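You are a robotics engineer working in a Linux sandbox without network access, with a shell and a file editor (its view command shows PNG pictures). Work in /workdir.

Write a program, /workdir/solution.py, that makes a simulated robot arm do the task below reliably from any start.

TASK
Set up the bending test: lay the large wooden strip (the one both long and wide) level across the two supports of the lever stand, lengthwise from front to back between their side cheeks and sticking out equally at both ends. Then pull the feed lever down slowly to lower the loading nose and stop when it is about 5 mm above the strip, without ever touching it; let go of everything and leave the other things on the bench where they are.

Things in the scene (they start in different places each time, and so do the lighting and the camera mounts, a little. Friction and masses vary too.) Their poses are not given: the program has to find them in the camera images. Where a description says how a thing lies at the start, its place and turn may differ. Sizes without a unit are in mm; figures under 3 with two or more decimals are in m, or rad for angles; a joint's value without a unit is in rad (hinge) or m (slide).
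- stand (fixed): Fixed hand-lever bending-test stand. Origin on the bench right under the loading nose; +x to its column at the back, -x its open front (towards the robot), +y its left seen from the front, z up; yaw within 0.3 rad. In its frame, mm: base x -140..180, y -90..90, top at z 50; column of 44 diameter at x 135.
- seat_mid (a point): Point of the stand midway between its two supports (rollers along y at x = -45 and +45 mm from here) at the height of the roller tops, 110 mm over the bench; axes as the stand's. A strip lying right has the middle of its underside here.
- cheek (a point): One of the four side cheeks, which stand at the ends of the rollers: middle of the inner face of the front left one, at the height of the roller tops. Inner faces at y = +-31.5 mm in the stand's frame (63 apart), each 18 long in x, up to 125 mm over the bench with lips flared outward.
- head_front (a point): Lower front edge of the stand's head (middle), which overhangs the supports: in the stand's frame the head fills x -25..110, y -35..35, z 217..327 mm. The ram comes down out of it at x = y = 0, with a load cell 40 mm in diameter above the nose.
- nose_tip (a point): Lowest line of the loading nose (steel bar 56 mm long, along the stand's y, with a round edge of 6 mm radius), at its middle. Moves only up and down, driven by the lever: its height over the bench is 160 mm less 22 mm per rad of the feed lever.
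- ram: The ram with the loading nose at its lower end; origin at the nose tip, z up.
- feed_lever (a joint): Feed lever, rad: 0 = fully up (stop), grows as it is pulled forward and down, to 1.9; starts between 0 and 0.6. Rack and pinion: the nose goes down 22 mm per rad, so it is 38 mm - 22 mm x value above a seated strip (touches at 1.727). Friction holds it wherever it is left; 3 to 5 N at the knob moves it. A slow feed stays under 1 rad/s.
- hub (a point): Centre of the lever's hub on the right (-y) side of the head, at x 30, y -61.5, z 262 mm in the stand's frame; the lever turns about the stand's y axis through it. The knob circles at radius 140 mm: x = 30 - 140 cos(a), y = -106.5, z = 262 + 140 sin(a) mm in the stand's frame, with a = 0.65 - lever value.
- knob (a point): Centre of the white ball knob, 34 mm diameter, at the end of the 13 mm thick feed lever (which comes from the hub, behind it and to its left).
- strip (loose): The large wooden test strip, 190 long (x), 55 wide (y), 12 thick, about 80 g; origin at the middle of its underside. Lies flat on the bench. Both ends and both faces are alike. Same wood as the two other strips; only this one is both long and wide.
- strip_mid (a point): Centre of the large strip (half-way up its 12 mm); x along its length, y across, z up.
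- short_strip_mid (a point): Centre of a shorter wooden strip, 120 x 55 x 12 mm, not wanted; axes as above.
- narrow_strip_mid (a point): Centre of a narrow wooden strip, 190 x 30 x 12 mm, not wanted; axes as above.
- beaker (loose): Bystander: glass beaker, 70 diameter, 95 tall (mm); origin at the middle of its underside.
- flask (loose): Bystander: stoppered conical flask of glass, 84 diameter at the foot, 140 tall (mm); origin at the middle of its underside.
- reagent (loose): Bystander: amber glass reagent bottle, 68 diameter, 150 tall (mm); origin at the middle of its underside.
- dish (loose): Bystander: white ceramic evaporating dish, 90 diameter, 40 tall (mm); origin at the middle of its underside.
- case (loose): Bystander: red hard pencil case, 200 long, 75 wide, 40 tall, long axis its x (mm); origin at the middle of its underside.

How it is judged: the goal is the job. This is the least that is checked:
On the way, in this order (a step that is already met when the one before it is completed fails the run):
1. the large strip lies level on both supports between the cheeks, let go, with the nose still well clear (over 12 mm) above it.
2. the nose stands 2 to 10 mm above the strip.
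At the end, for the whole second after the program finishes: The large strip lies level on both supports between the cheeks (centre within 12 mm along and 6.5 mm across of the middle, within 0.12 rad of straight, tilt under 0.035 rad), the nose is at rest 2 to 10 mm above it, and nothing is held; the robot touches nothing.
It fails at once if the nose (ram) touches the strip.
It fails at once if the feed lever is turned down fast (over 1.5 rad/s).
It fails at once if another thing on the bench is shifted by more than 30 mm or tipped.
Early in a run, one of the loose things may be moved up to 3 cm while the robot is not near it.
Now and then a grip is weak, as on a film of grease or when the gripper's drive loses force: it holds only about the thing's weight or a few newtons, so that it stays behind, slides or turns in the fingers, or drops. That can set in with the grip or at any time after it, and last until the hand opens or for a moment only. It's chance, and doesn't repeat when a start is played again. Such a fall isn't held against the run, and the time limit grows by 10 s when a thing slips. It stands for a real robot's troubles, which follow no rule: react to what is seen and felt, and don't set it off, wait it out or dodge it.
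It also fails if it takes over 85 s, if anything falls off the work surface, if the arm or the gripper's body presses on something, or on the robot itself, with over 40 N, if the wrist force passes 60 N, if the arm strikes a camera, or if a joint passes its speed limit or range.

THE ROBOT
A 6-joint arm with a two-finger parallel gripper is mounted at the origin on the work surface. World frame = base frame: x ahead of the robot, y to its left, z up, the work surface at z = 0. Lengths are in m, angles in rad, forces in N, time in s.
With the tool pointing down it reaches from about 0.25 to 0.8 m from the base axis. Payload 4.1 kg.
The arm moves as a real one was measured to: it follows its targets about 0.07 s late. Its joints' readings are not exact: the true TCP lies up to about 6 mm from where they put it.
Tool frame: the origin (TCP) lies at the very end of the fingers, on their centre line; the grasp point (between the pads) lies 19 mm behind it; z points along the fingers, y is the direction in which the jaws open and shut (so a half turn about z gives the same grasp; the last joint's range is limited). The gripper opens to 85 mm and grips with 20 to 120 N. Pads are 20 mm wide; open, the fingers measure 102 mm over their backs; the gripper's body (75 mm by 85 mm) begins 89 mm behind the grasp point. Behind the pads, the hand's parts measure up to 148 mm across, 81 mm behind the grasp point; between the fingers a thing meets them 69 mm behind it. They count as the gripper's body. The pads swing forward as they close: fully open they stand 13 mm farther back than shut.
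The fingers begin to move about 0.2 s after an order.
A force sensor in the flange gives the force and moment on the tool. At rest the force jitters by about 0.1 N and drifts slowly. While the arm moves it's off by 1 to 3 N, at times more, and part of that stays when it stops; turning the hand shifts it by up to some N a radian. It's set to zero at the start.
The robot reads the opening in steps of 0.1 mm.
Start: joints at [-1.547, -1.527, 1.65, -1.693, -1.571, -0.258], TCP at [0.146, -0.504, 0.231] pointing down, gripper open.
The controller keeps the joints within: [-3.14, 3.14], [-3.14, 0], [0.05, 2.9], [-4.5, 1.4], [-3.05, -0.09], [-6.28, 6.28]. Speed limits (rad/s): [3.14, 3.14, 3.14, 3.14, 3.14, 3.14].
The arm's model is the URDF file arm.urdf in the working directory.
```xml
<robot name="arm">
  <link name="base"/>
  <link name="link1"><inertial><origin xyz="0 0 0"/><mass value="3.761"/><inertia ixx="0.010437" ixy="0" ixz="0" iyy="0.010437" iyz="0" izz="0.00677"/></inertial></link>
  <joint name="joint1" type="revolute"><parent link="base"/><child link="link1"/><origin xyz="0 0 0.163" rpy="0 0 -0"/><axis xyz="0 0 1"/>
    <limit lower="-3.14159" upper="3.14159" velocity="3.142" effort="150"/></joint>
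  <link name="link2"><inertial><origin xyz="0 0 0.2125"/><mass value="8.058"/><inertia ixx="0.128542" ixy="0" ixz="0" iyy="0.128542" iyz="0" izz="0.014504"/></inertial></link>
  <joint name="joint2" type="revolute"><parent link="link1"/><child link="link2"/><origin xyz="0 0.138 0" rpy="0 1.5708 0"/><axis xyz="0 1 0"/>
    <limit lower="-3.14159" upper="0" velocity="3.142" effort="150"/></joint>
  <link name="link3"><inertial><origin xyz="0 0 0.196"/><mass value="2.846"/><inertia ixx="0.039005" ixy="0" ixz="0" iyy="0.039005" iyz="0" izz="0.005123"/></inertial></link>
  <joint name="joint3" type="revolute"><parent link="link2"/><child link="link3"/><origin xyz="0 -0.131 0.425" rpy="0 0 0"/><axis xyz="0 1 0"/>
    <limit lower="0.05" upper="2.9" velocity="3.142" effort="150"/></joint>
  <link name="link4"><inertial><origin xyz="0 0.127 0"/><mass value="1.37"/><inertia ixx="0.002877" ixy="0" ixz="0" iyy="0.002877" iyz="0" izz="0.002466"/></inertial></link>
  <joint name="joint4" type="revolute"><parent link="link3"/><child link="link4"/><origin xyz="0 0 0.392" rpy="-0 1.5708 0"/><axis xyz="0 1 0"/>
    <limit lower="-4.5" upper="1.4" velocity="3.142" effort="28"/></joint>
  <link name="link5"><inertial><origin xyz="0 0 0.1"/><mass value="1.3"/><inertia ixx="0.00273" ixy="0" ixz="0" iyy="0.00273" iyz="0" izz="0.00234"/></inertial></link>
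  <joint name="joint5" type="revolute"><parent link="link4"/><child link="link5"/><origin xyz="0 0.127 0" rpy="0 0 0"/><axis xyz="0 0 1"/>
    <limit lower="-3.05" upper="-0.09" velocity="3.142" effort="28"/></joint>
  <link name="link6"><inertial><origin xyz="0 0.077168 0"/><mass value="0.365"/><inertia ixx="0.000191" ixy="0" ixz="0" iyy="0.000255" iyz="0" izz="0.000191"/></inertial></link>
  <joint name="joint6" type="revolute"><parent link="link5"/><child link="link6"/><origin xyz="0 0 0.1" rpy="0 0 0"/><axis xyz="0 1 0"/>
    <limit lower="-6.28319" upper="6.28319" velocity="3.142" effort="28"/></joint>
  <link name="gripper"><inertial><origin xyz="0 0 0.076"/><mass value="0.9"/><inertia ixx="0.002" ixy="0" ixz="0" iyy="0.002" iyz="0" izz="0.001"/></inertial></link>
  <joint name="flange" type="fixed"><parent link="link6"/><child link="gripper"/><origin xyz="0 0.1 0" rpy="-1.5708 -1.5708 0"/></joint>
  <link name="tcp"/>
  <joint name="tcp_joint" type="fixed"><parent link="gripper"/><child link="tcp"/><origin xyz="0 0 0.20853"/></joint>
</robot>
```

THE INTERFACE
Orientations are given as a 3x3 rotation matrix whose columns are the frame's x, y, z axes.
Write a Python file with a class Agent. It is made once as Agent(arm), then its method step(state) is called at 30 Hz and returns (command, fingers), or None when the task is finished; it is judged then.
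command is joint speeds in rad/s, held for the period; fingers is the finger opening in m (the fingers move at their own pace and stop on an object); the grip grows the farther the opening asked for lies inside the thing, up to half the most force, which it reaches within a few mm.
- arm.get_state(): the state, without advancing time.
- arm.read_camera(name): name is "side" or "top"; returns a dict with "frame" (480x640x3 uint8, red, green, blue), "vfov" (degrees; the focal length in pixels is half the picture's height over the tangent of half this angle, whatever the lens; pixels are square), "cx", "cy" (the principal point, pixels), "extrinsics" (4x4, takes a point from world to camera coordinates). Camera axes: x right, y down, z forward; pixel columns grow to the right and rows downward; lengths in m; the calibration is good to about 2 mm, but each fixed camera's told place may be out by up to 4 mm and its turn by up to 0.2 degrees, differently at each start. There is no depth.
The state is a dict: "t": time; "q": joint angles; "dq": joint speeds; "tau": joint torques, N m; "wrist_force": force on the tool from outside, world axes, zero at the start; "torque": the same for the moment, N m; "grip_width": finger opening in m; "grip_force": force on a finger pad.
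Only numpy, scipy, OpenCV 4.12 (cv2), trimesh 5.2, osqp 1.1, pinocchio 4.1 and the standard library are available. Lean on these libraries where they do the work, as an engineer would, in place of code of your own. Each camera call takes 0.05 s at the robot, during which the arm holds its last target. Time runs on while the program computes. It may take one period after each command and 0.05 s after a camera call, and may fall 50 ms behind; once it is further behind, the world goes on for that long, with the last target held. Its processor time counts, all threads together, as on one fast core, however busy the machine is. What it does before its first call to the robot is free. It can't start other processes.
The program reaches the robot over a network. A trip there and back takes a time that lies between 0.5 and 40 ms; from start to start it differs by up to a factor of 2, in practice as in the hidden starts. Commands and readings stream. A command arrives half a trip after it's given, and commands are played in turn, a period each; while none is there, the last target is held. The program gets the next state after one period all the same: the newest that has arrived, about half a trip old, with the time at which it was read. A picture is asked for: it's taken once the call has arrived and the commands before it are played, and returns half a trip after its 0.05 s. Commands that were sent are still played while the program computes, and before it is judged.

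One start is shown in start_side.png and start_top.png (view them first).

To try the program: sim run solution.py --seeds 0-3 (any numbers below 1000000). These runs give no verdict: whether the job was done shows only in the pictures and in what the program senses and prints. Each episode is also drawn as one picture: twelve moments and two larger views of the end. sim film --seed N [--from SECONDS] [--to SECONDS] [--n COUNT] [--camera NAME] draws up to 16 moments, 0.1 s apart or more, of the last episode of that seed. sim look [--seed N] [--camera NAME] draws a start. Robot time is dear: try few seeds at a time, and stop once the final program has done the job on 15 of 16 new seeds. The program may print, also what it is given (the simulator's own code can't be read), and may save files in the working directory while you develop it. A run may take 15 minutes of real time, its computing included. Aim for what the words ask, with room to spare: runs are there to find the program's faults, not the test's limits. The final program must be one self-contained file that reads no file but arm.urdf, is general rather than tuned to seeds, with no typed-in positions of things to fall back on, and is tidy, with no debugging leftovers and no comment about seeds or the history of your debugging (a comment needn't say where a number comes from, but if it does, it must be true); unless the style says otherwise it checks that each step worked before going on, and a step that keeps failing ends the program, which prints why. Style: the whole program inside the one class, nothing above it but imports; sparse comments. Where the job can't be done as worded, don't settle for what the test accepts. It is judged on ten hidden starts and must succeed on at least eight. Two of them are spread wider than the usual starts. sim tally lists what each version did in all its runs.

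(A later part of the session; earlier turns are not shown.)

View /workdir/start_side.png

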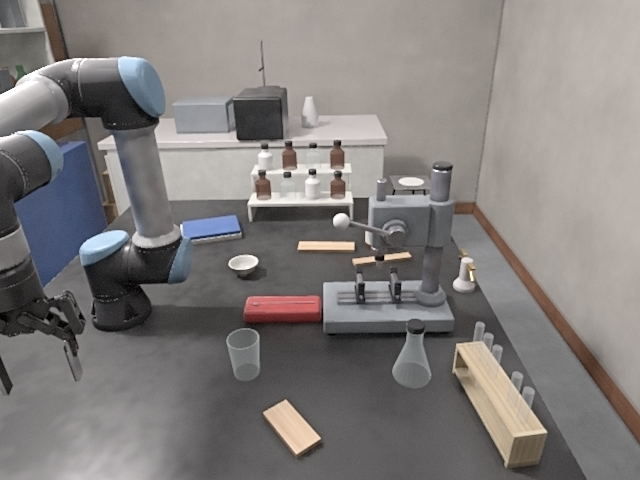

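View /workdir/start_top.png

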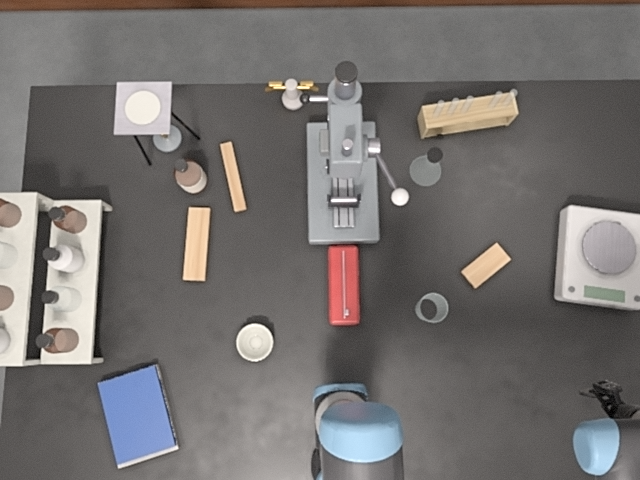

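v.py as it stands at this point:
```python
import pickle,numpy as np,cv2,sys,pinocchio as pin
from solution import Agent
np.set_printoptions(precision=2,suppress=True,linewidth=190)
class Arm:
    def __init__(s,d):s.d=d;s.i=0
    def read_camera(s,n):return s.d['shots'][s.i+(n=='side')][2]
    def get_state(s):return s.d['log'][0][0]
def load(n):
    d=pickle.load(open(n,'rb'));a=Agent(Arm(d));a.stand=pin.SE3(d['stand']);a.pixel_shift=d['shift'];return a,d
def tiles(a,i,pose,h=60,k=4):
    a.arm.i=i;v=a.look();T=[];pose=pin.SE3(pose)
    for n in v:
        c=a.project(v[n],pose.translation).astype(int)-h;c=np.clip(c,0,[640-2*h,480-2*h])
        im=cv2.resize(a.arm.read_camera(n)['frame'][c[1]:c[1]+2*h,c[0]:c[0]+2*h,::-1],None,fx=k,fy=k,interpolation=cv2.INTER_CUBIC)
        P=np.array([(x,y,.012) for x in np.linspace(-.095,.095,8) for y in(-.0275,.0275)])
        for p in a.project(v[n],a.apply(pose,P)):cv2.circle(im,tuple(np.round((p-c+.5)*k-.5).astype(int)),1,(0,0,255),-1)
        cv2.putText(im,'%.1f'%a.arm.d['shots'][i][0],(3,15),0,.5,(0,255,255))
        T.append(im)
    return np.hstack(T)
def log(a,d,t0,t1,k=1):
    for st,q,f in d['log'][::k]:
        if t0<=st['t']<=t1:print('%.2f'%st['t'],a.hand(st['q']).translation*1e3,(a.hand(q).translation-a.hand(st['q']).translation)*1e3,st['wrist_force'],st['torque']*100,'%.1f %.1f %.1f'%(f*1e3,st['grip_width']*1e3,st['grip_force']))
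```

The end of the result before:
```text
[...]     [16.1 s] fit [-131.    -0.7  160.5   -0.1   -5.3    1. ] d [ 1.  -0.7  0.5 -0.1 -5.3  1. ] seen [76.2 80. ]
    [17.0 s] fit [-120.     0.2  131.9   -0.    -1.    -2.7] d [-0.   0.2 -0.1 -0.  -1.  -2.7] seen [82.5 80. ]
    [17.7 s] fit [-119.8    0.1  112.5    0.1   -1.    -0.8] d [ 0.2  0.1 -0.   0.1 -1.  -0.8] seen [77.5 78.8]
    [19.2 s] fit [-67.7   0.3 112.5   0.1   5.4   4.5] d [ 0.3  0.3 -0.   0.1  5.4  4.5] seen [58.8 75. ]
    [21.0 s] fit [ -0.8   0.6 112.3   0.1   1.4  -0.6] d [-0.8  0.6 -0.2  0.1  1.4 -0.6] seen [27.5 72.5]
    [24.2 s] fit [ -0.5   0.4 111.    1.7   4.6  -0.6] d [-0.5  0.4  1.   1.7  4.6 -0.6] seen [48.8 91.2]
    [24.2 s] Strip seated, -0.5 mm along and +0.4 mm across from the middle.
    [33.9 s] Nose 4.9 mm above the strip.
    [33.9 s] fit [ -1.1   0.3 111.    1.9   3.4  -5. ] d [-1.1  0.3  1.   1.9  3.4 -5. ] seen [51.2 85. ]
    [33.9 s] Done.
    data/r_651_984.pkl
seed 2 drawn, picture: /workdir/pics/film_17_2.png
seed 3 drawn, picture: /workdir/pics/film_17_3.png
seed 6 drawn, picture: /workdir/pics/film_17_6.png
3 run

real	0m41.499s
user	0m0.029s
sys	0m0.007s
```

View /workdir/pics/film_17_3.png

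```bash
cd /workdir; python - <<'E'
from v import *
a,d=load('data/r_644_1003.pkl');T=[tiles(a,d['fits'][j][0],d['fits'][j][2]) for j in(1,2,12,20,21,23)]
log(a,d,9,10.8,3);print()
log(a,d,25.5,33.2,6);print()
a,d=load('data/r_672_962.pkl');T+=[tiles(a,d['fits'][j][0],d['fits'][j][2]) for j in(2,11)]
cv2.imwrite('pics/a.png',np.hstack([np.vstack(T[:4]),np.vstack(T[4:])]))
log(a,d,7.3,9.4,2)
E
```

View /workdir/pics/a.png

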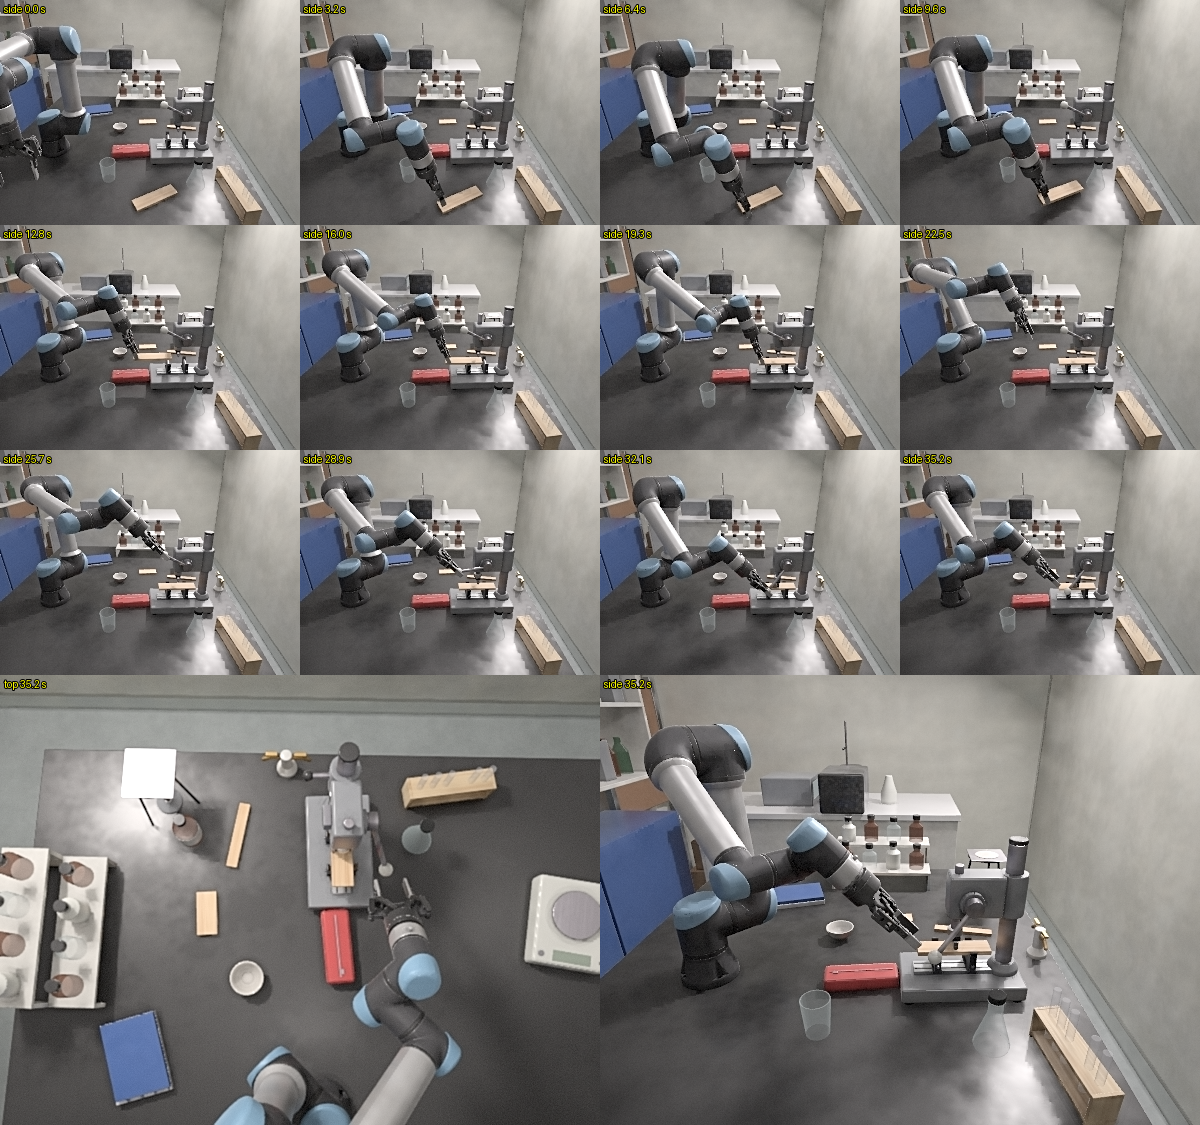

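```text
9.00 [524.58 402.87 -10.3 ] [0.03 0.01 4.77] [ 0.01  0.89 -0.35] [ 8.48 47.18 -0.15] 85.0 85.0 0.0
9.10 [524.48 402.8   -5.97] [0.11 0.08 6.56] [-0.16  1.08 -0.03] [ 7.54 45.37 -2.17] 85.0 85.0 0.0
9.20 [524.66 402.92   0.08] [-0.07 -0.04  2.02] [-0.26  1.01 -0.11] [ 7.84 43.49 -1.16] 85.0 85.0 0.0
9.30 [524.72 402.97   2.25] [-0.13 -0.1  -0.14] [-0.09  0.72 -0.21] [ 7.59 43.7  -1.11] 85.0 85.0 0.0
9.40 [524.61 402.91   2.19] [-0.03 -0.03 -0.08] [-0.2   0.96 -0.16] [ 8.75 45.48 -1.52] 65.0 85.0 0.0
9.50 [524.59 402.88   2.13] [-0.01 -0.   -0.02] [-0.02  0.95 -0.2 ] [ 7.77 45.68 -1.33] 65.0 85.0 0.0
9.60 [524.59 402.88   2.11] [-0. -0. -0.] [-0.2   0.7  -0.12] [ 8.41 44.96 -0.43] 62.7 85.0 0.0
9.70 [524.59 402.88   2.11] [-0. -0. -0.] [-0.22  0.86 -0.25] [ 8.28 44.89 -0.1 ] 59.2 72.8 0.0
9.80 [524.58 402.85   2.1 ] [0.   0.03 0.01] [-0.14  0.65  0.18] [ 2.65 45.82 -2.2 ] 55.7 64.0 0.1
9.90 [524.59 402.85   2.11] [-0.01  0.03 -0.  ] [-0.38  0.74  0.15] [ 1.12 47.44 -4.36] 52.3 60.6 0.2
10.00 [524.59 402.85   2.11] [-0.    0.03 -0.  ] [-0.4   0.63  0.12] [ 0.94 47.4  -2.82] 48.8 57.1 0.2
10.10 [524.84 403.01   2.56] [-0.28 -0.14 -0.36] [-1.66  0.48  5.64] [-16.49  47.96 -13.4 ] 45.3 54.0 20.7
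10.20 [525.  403.2   3.2] [-0.55 -0.35 -0.71] [-5.1   0.21 12.51] [-43.78  99.39 -26.48] 43.0 51.2 53.8
10.30 [524.95 403.2    3.42] [-0.54 -0.35 -0.73] [-0.22  1.37  5.93] [ 7.98  6.45 -1.19] 43.0 50.6 60.1
10.40 [524.92 403.16   3.45] [-0.48 -0.29 -0.67] [0.79 1.96 4.25] [ 27.07 -15.1   10.16] 43.0 50.6 60.3
10.50 [524.9  403.15   3.46] [-0.45 -0.26 -0.6 ] [1.13 1.92 3.6 ] [ 31.34 -18.56  11.4 ] 43.0 50.6 60.4
10.60 [524.91 403.14   3.48] [-0.43 -0.24 -0.56] [1.08 1.84 3.19] [ 31.18 -18.04  13.87] 43.0 50.5 60.5

25.63 [477.41 -69.94 343.87] [ 2.73 -0.69 -3.16] [-0.88  1.04  0.53] [ 25.62 111.59  -1.78] 62.0 62.0 0.0
25.83 [484.   -71.6  336.58] [ 5.27 -1.32 -5.98] [-0.87  1.07  0.77] [ 24.3  112.85  -3.13] 62.0 62.0 0.0
26.03 [494.83 -74.33 324.55] [ 6.59 -1.65 -7.41] [-0.76  1.17  0.58] [ 25.13 111.95  -1.67] 62.0 62.0 0.0
26.23 [507.41 -77.49 310.54] [ 6.42 -1.61 -7.12] [-0.89  0.85  0.46] [ 25.37 111.84  -2.92] 62.0 62.0 0.0
26.43 [518.86 -80.37 297.78] [ 4.77 -1.2  -5.21] [-0.28  1.06  0.52] [ 25.32 113.01  -1.8 ] 62.0 62.0 0.0
26.63 [526.56 -82.31 289.18] [ 2.03 -0.51 -2.1 ] [-0.59  0.75  0.56] [ 26.01 111.38  -2.22] 62.0 62.0 0.0
26.83 [528.89 -82.88 286.66] [ 0.04 -0.02  0.04] [-0.67  0.73  0.8 ] [ 25.74 113.36  -1.93] 62.0 62.0 0.0
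27.03 [528.94 -82.9  286.7 ] [-0.01 -0.    0.  ] [-1.13  0.75  0.87] [ 24.24 113.51  -2.29] 44.0 62.0 0.0
27.23 [528.93 -82.9  286.71] [-0.    0.   -0.01] [-1.01  0.6   1.  ] [ 24.63 112.46  -2.26] 39.5 49.8 0.0
27.43 [528.93 -82.9  286.71] [-0.  0. -0.] [-0.93  0.72  0.97] [ 24.76 113.55  -2.33] 34.2 40.6 0.0
27.63 [528.93 -82.9  286.69] [ 0.   -0.    0.01] [-1.05  0.62  0.67] [ 24.11 112.58  -0.77] 28.8 35.2 0.0
27.83 [528.76 -82.79 286.97] [-0.2   0.01 -0.1 ] [-14.11   4.44   6.42] [ 81.45 284.04  11.31] 27.0 30.7 45.2
28.03 [528.48 -82.73 287.1 ] [-0.05 -0.01 -0.17] [1.6  0.44 0.68] [16.99 60.44  3.27] 27.0 29.9 59.5
28.23 [528.5  -82.72 287.1 ] [-0.1  -0.01 -0.27] [-0.05  0.98  1.47] [22.99 83.66  4.33] 27.0 29.9 59.5
28.43 [528.39 -82.71 286.69] [-0.42  0.09 -1.41] [-0.06  0.96  2.8 ] [19.23 61.11  2.91] 27.0 29.9 59.7
28.63 [527.76 -82.55 284.38] [-0.66  0.15 -2.46] [-0.45  1.33  3.6 ] [19.39 64.75  3.97] 27.0 29.9 59.8
28.83 [526.73 -82.29 280.29] [-0.84  0.2  -3.51] [-2.37  2.    5.29] [20.41 72.6   2.86] 27.0 29.9 60.0
29.03 [525.43 -81.95 274.48] [-0.92  0.22 -4.51] [-3.04  1.75  4.66] [17.41 56.69  3.62] 27.0 29.9 60.0
29.23 [524.14 -81.62 266.84] [-0.8   0.18 -5.25] [-3.01  1.62  5.57] [17.99 62.98  2.87] 27.0 29.9 60.0
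29.43 [523.13 -81.35 257.81] [-0.52  0.11 -5.94] [-3.44  2.27  5.36] [21.53 77.38  4.74] 27.0 29.9 60.1
29.63 [522.67 -81.22 247.46] [-0.1   0.01 -6.42] [-4.09  1.61  4.54] [24.37 91.82  4.6 ] 27.0 29.9 60.2
29.83 [523.   -81.26 236.17] [ 0.4  -0.14 -6.71] [-4.62  2.22  4.26] [30.04 98.21  6.32] 27.0 29.9 60.2
30.03 [524.3  -81.59 224.31] [ 0.97 -0.28 -6.84] [-4.08  2.1   4.16] [30.12 99.71  6.96] 27.0 29.9 60.2
30.23 [526.68 -82.18 212.21] [ 1.56 -0.41 -6.72] [-4.81  2.68  4.26] [ 29.82 109.52   3.67] 27.0 29.9 60.2
30.43 [530.12 -83.06 200.35] [ 2.08 -0.53 -6.45] [-4.25  2.14  3.67] [ 26.36 113.05   1.09] 27.0 29.9 60.3
30.63 [534.49 -84.17 189.05] [ 2.51 -0.62 -5.99] [-4.59  1.72  3.68] [ 23.05 108.41  -2.11] 27.0 29.9 60.3
30.83 [539.55 -85.46 178.6 ] [ 2.79 -0.68 -5.36] [-4.54  1.58  3.32] [ 20.91 116.24  -3.31] 27.0 29.9 60.3
31.03 [545.01 -86.85 169.3 ] [ 2.88 -0.69 -4.65] [-4.34  1.9   2.91] [ 20.02 120.55  -6.46] 27.0 29.9 60.3
31.23 [550.52 -88.25 161.31] [ 2.79 -0.66 -3.88] [-4.02  1.46  2.87] [ 17.41 122.43  -9.58] 27.0 29.9 60.3
31.43 [555.74 -89.59 154.72] [ 2.52 -0.57 -3.11] [-4.07  1.48  3.11] [ 16.33 126.52 -12.19] 27.0 29.9 60.3
31.63 [560.32 -90.76 149.54] [ 2.07 -0.45 -2.35] [-4.19  1.65  2.69] [ 13.67 126.21 -14.2 ] 27.0 29.9 60.3
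31.83 [563.98 -91.69 145.77] [ 1.48 -0.29 -1.63] [-3.8   1.35  2.37] [ 12.5  125.47 -14.76] 27.0 29.9 60.3
32.03 [566.48 -92.34 143.37] [ 0.79 -0.11 -0.97] [-4.57  1.68  2.5 ] [ 11.5  123.35 -16.3 ] 27.0 29.9 60.3
32.23 [567.69 -92.64 142.29] [ 0.06  0.06 -0.34] [-3.57  1.23  2.86] [  9.98 111.35 -14.18] 27.0 29.9 60.3
32.43 [567.8  -92.66 142.19] [-0.05  0.08 -0.24] [-3.8   1.53  2.56] [ 12.35 112.15 -11.75] 62.0 29.9 60.3
32.63 [567.81 -92.64 142.2 ] [-0.07  0.07 -0.25] [-3.44  1.41  2.78] [ 14.55 109.55 -10.32] 62.0 29.9 60.3
32.83 [567.75 -92.58 141.96] [-0.    0.   -0.01] [-0.9   1.06  0.68] [ 24.42 112.88  -1.56] 62.0 57.0 0.0
33.03 [567.75 -92.58 141.96] [-0.15  0.04  0.15] [-0.79  1.29  0.42] [ 23.87 112.55  -2.98] 62.0 62.0 0.0

7.32 [ 510.05 -385.36    2.1 ] [-0.   -0.   -0.02] [-1.48 -0.73 -1.  ] [-24.33  43.51  -0.24] 65.0 85.0 0.0
7.38 [ 510.05 -385.36    2.09] [ 0.    0.   -0.01] [-1.5  -0.78 -0.83] [-24.37  44.7   -1.04] 63.8 85.0 0.0
7.45 [ 510.05 -385.37    2.09] [-0.    0.01 -0.01] [-1.31 -0.77 -0.91] [-25.68  42.85   0.24] 61.5 82.6 0.0
7.52 [ 510.05 -385.37    2.09] [-0.    0.01 -0.01] [-1.36 -0.85 -1.13] [-25.21  42.84   0.12] 59.2 72.8 0.0
7.58 [ 510.05 -385.35    2.08] [-0.   -0.01 -0.  ] [-1.37 -0.99 -0.93] [-24.91  44.16  -0.47] 56.9 65.3 0.0
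7.65 [ 510.05 -385.37    2.09] [-0.    0.01 -0.01] [-1.46 -0.96 -0.58] [-20.19  46.39   1.59] 54.6 62.9 0.1
7.72 [ 510.04 -385.35    2.08] [ 0.   -0.01 -0.  ] [-1.81 -0.95 -0.85] [-21.47  46.14   0.98] 52.3 60.6 0.1
7.78 [ 510.04 -385.34    2.07] [ 0.01 -0.02  0.01] [-1.47 -0.76 -0.94] [-21.45  47.06   1.73] 49.9 58.3 0.1
7.85 [ 510.04 -385.34    2.08] [ 0.01 -0.02  0.  ] [-1.62 -0.49 -0.69] [-14.52  50.34   3.75] 47.6 56.0 0.2
7.92 [ 510.11 -385.48    2.28] [-0.07  0.12 -0.15] [-2.13 -0.89  3.42] [-3.17 34.54  7.88] 45.3 53.8 14.1
7.98 [ 510.2  -385.7     2.69] [-0.21  0.35 -0.4 ] [-4.61 -0.15  9.  ] [37.06 76.59 26.47] 43.0 52.0 37.8
8.05 [ 510.24 -385.89    3.09] [-0.32  0.55 -0.61] [-4.7 -0.4  9.7] [42.59 82.94 28.45] 43.0 50.2 60.7
8.12 [ 510.19 -385.89    3.16] [-0.29  0.55 -0.55] [-2.51 -1.89  5.87] [-16.18  35.26   6.14] 43.0 50.1 60.9
8.18 [ 510.17 -385.72    3.11] [-0.27  0.38 -0.45] [-0.94 -1.66  2.74] [-39.88   4.34  -3.94] 43.0 50.1 62.0
8.25 [ 509.99 -385.5     2.89] [-0.09  0.15 -0.23] [-1.27 -0.45 -1.66] [-28.37  45.5   -3.33] 43.0 53.1 23.7
8.32 [ 509.88 -385.36    2.69] [ 0.01  0.02 -0.02] [-1.33 -0.99 -1.35] [-30.22  44.27  -4.76] 43.0 53.1 23.8
8.38 [ 509.88 -385.35    2.66] [0.01 0.01 0.01] [-1.3  -0.93 -1.17] [-30.35  43.97  -4.49] 43.0 53.1 23.8
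8.45 [ 509.88 -385.36    2.65] [0.02 0.01 0.01] [-1.24 -0.79 -1.32] [-30.75  43.88  -4.65] 43.0 53.1 23.8
8.64 [ 509.87 -385.36    2.66] [0.03 0.01 2.01] [-1.6  -0.81 -1.08] [-31.67  46.82  -2.47] 43.0 52.7 28.6
8.71 [ 509.8  -385.25    3.32] [ 0.1 -0.1  6.9] [-1.14 -0.43 -2.21] [-28.35  46.97   0.44] 43.0 52.7 28.6
8.78 [ 509.7  -385.11    6.72] [ 0.2  -0.24 11.34] [-1.51  0.03 -2.5 ] [-26.6   49.86   0.18] 43.0 52.6 28.6
8.84 [ 509.73 -385.14   13.18] [ 0.16 -0.21 13.19] [-1.89 -0.1  -2.  ] [-25.61  47.26   1.29] 43.0 52.6 28.6
8.91 [ 509.79 -385.24   21.28] [ 0.1  -0.1  11.98] [-1.83 -0.69 -1.87] [-31.13  57.89   0.14] 43.0 49.3 68.0
8.97 [ 509.89 -385.38   29.16] [0.01 0.03 8.  ] [-0.39 -0.66 -0.95] [-27.82  52.39   0.06] 43.0 49.3 67.9
9.04 [ 509.99 -385.49   34.98] [-0.09  0.15  2.68] [-1.6   0.05 -0.88] [-27.37  51.76  -0.23] 43.0 49.3 67.9
9.11 [ 510.03 -385.54   37.53] [-0.14  0.2   0.14] [-1.46 -0.13 -1.04] [-28.75  50.83  -0.46] 43.0 49.3 67.9
9.18 [ 509.93 -385.43   37.79] [-0.04  0.08 -0.12] [-1.69 -0.43 -1.41] [-29.9   53.93   0.12] 43.0 49.3 68.0
9.24 [ 509.88 -385.36   37.68] [0.02 0.01 0.51] [-1.86 -0.57 -1.53] [-28.89  54.1   -0.34] 43.0 49.3 68.0
```

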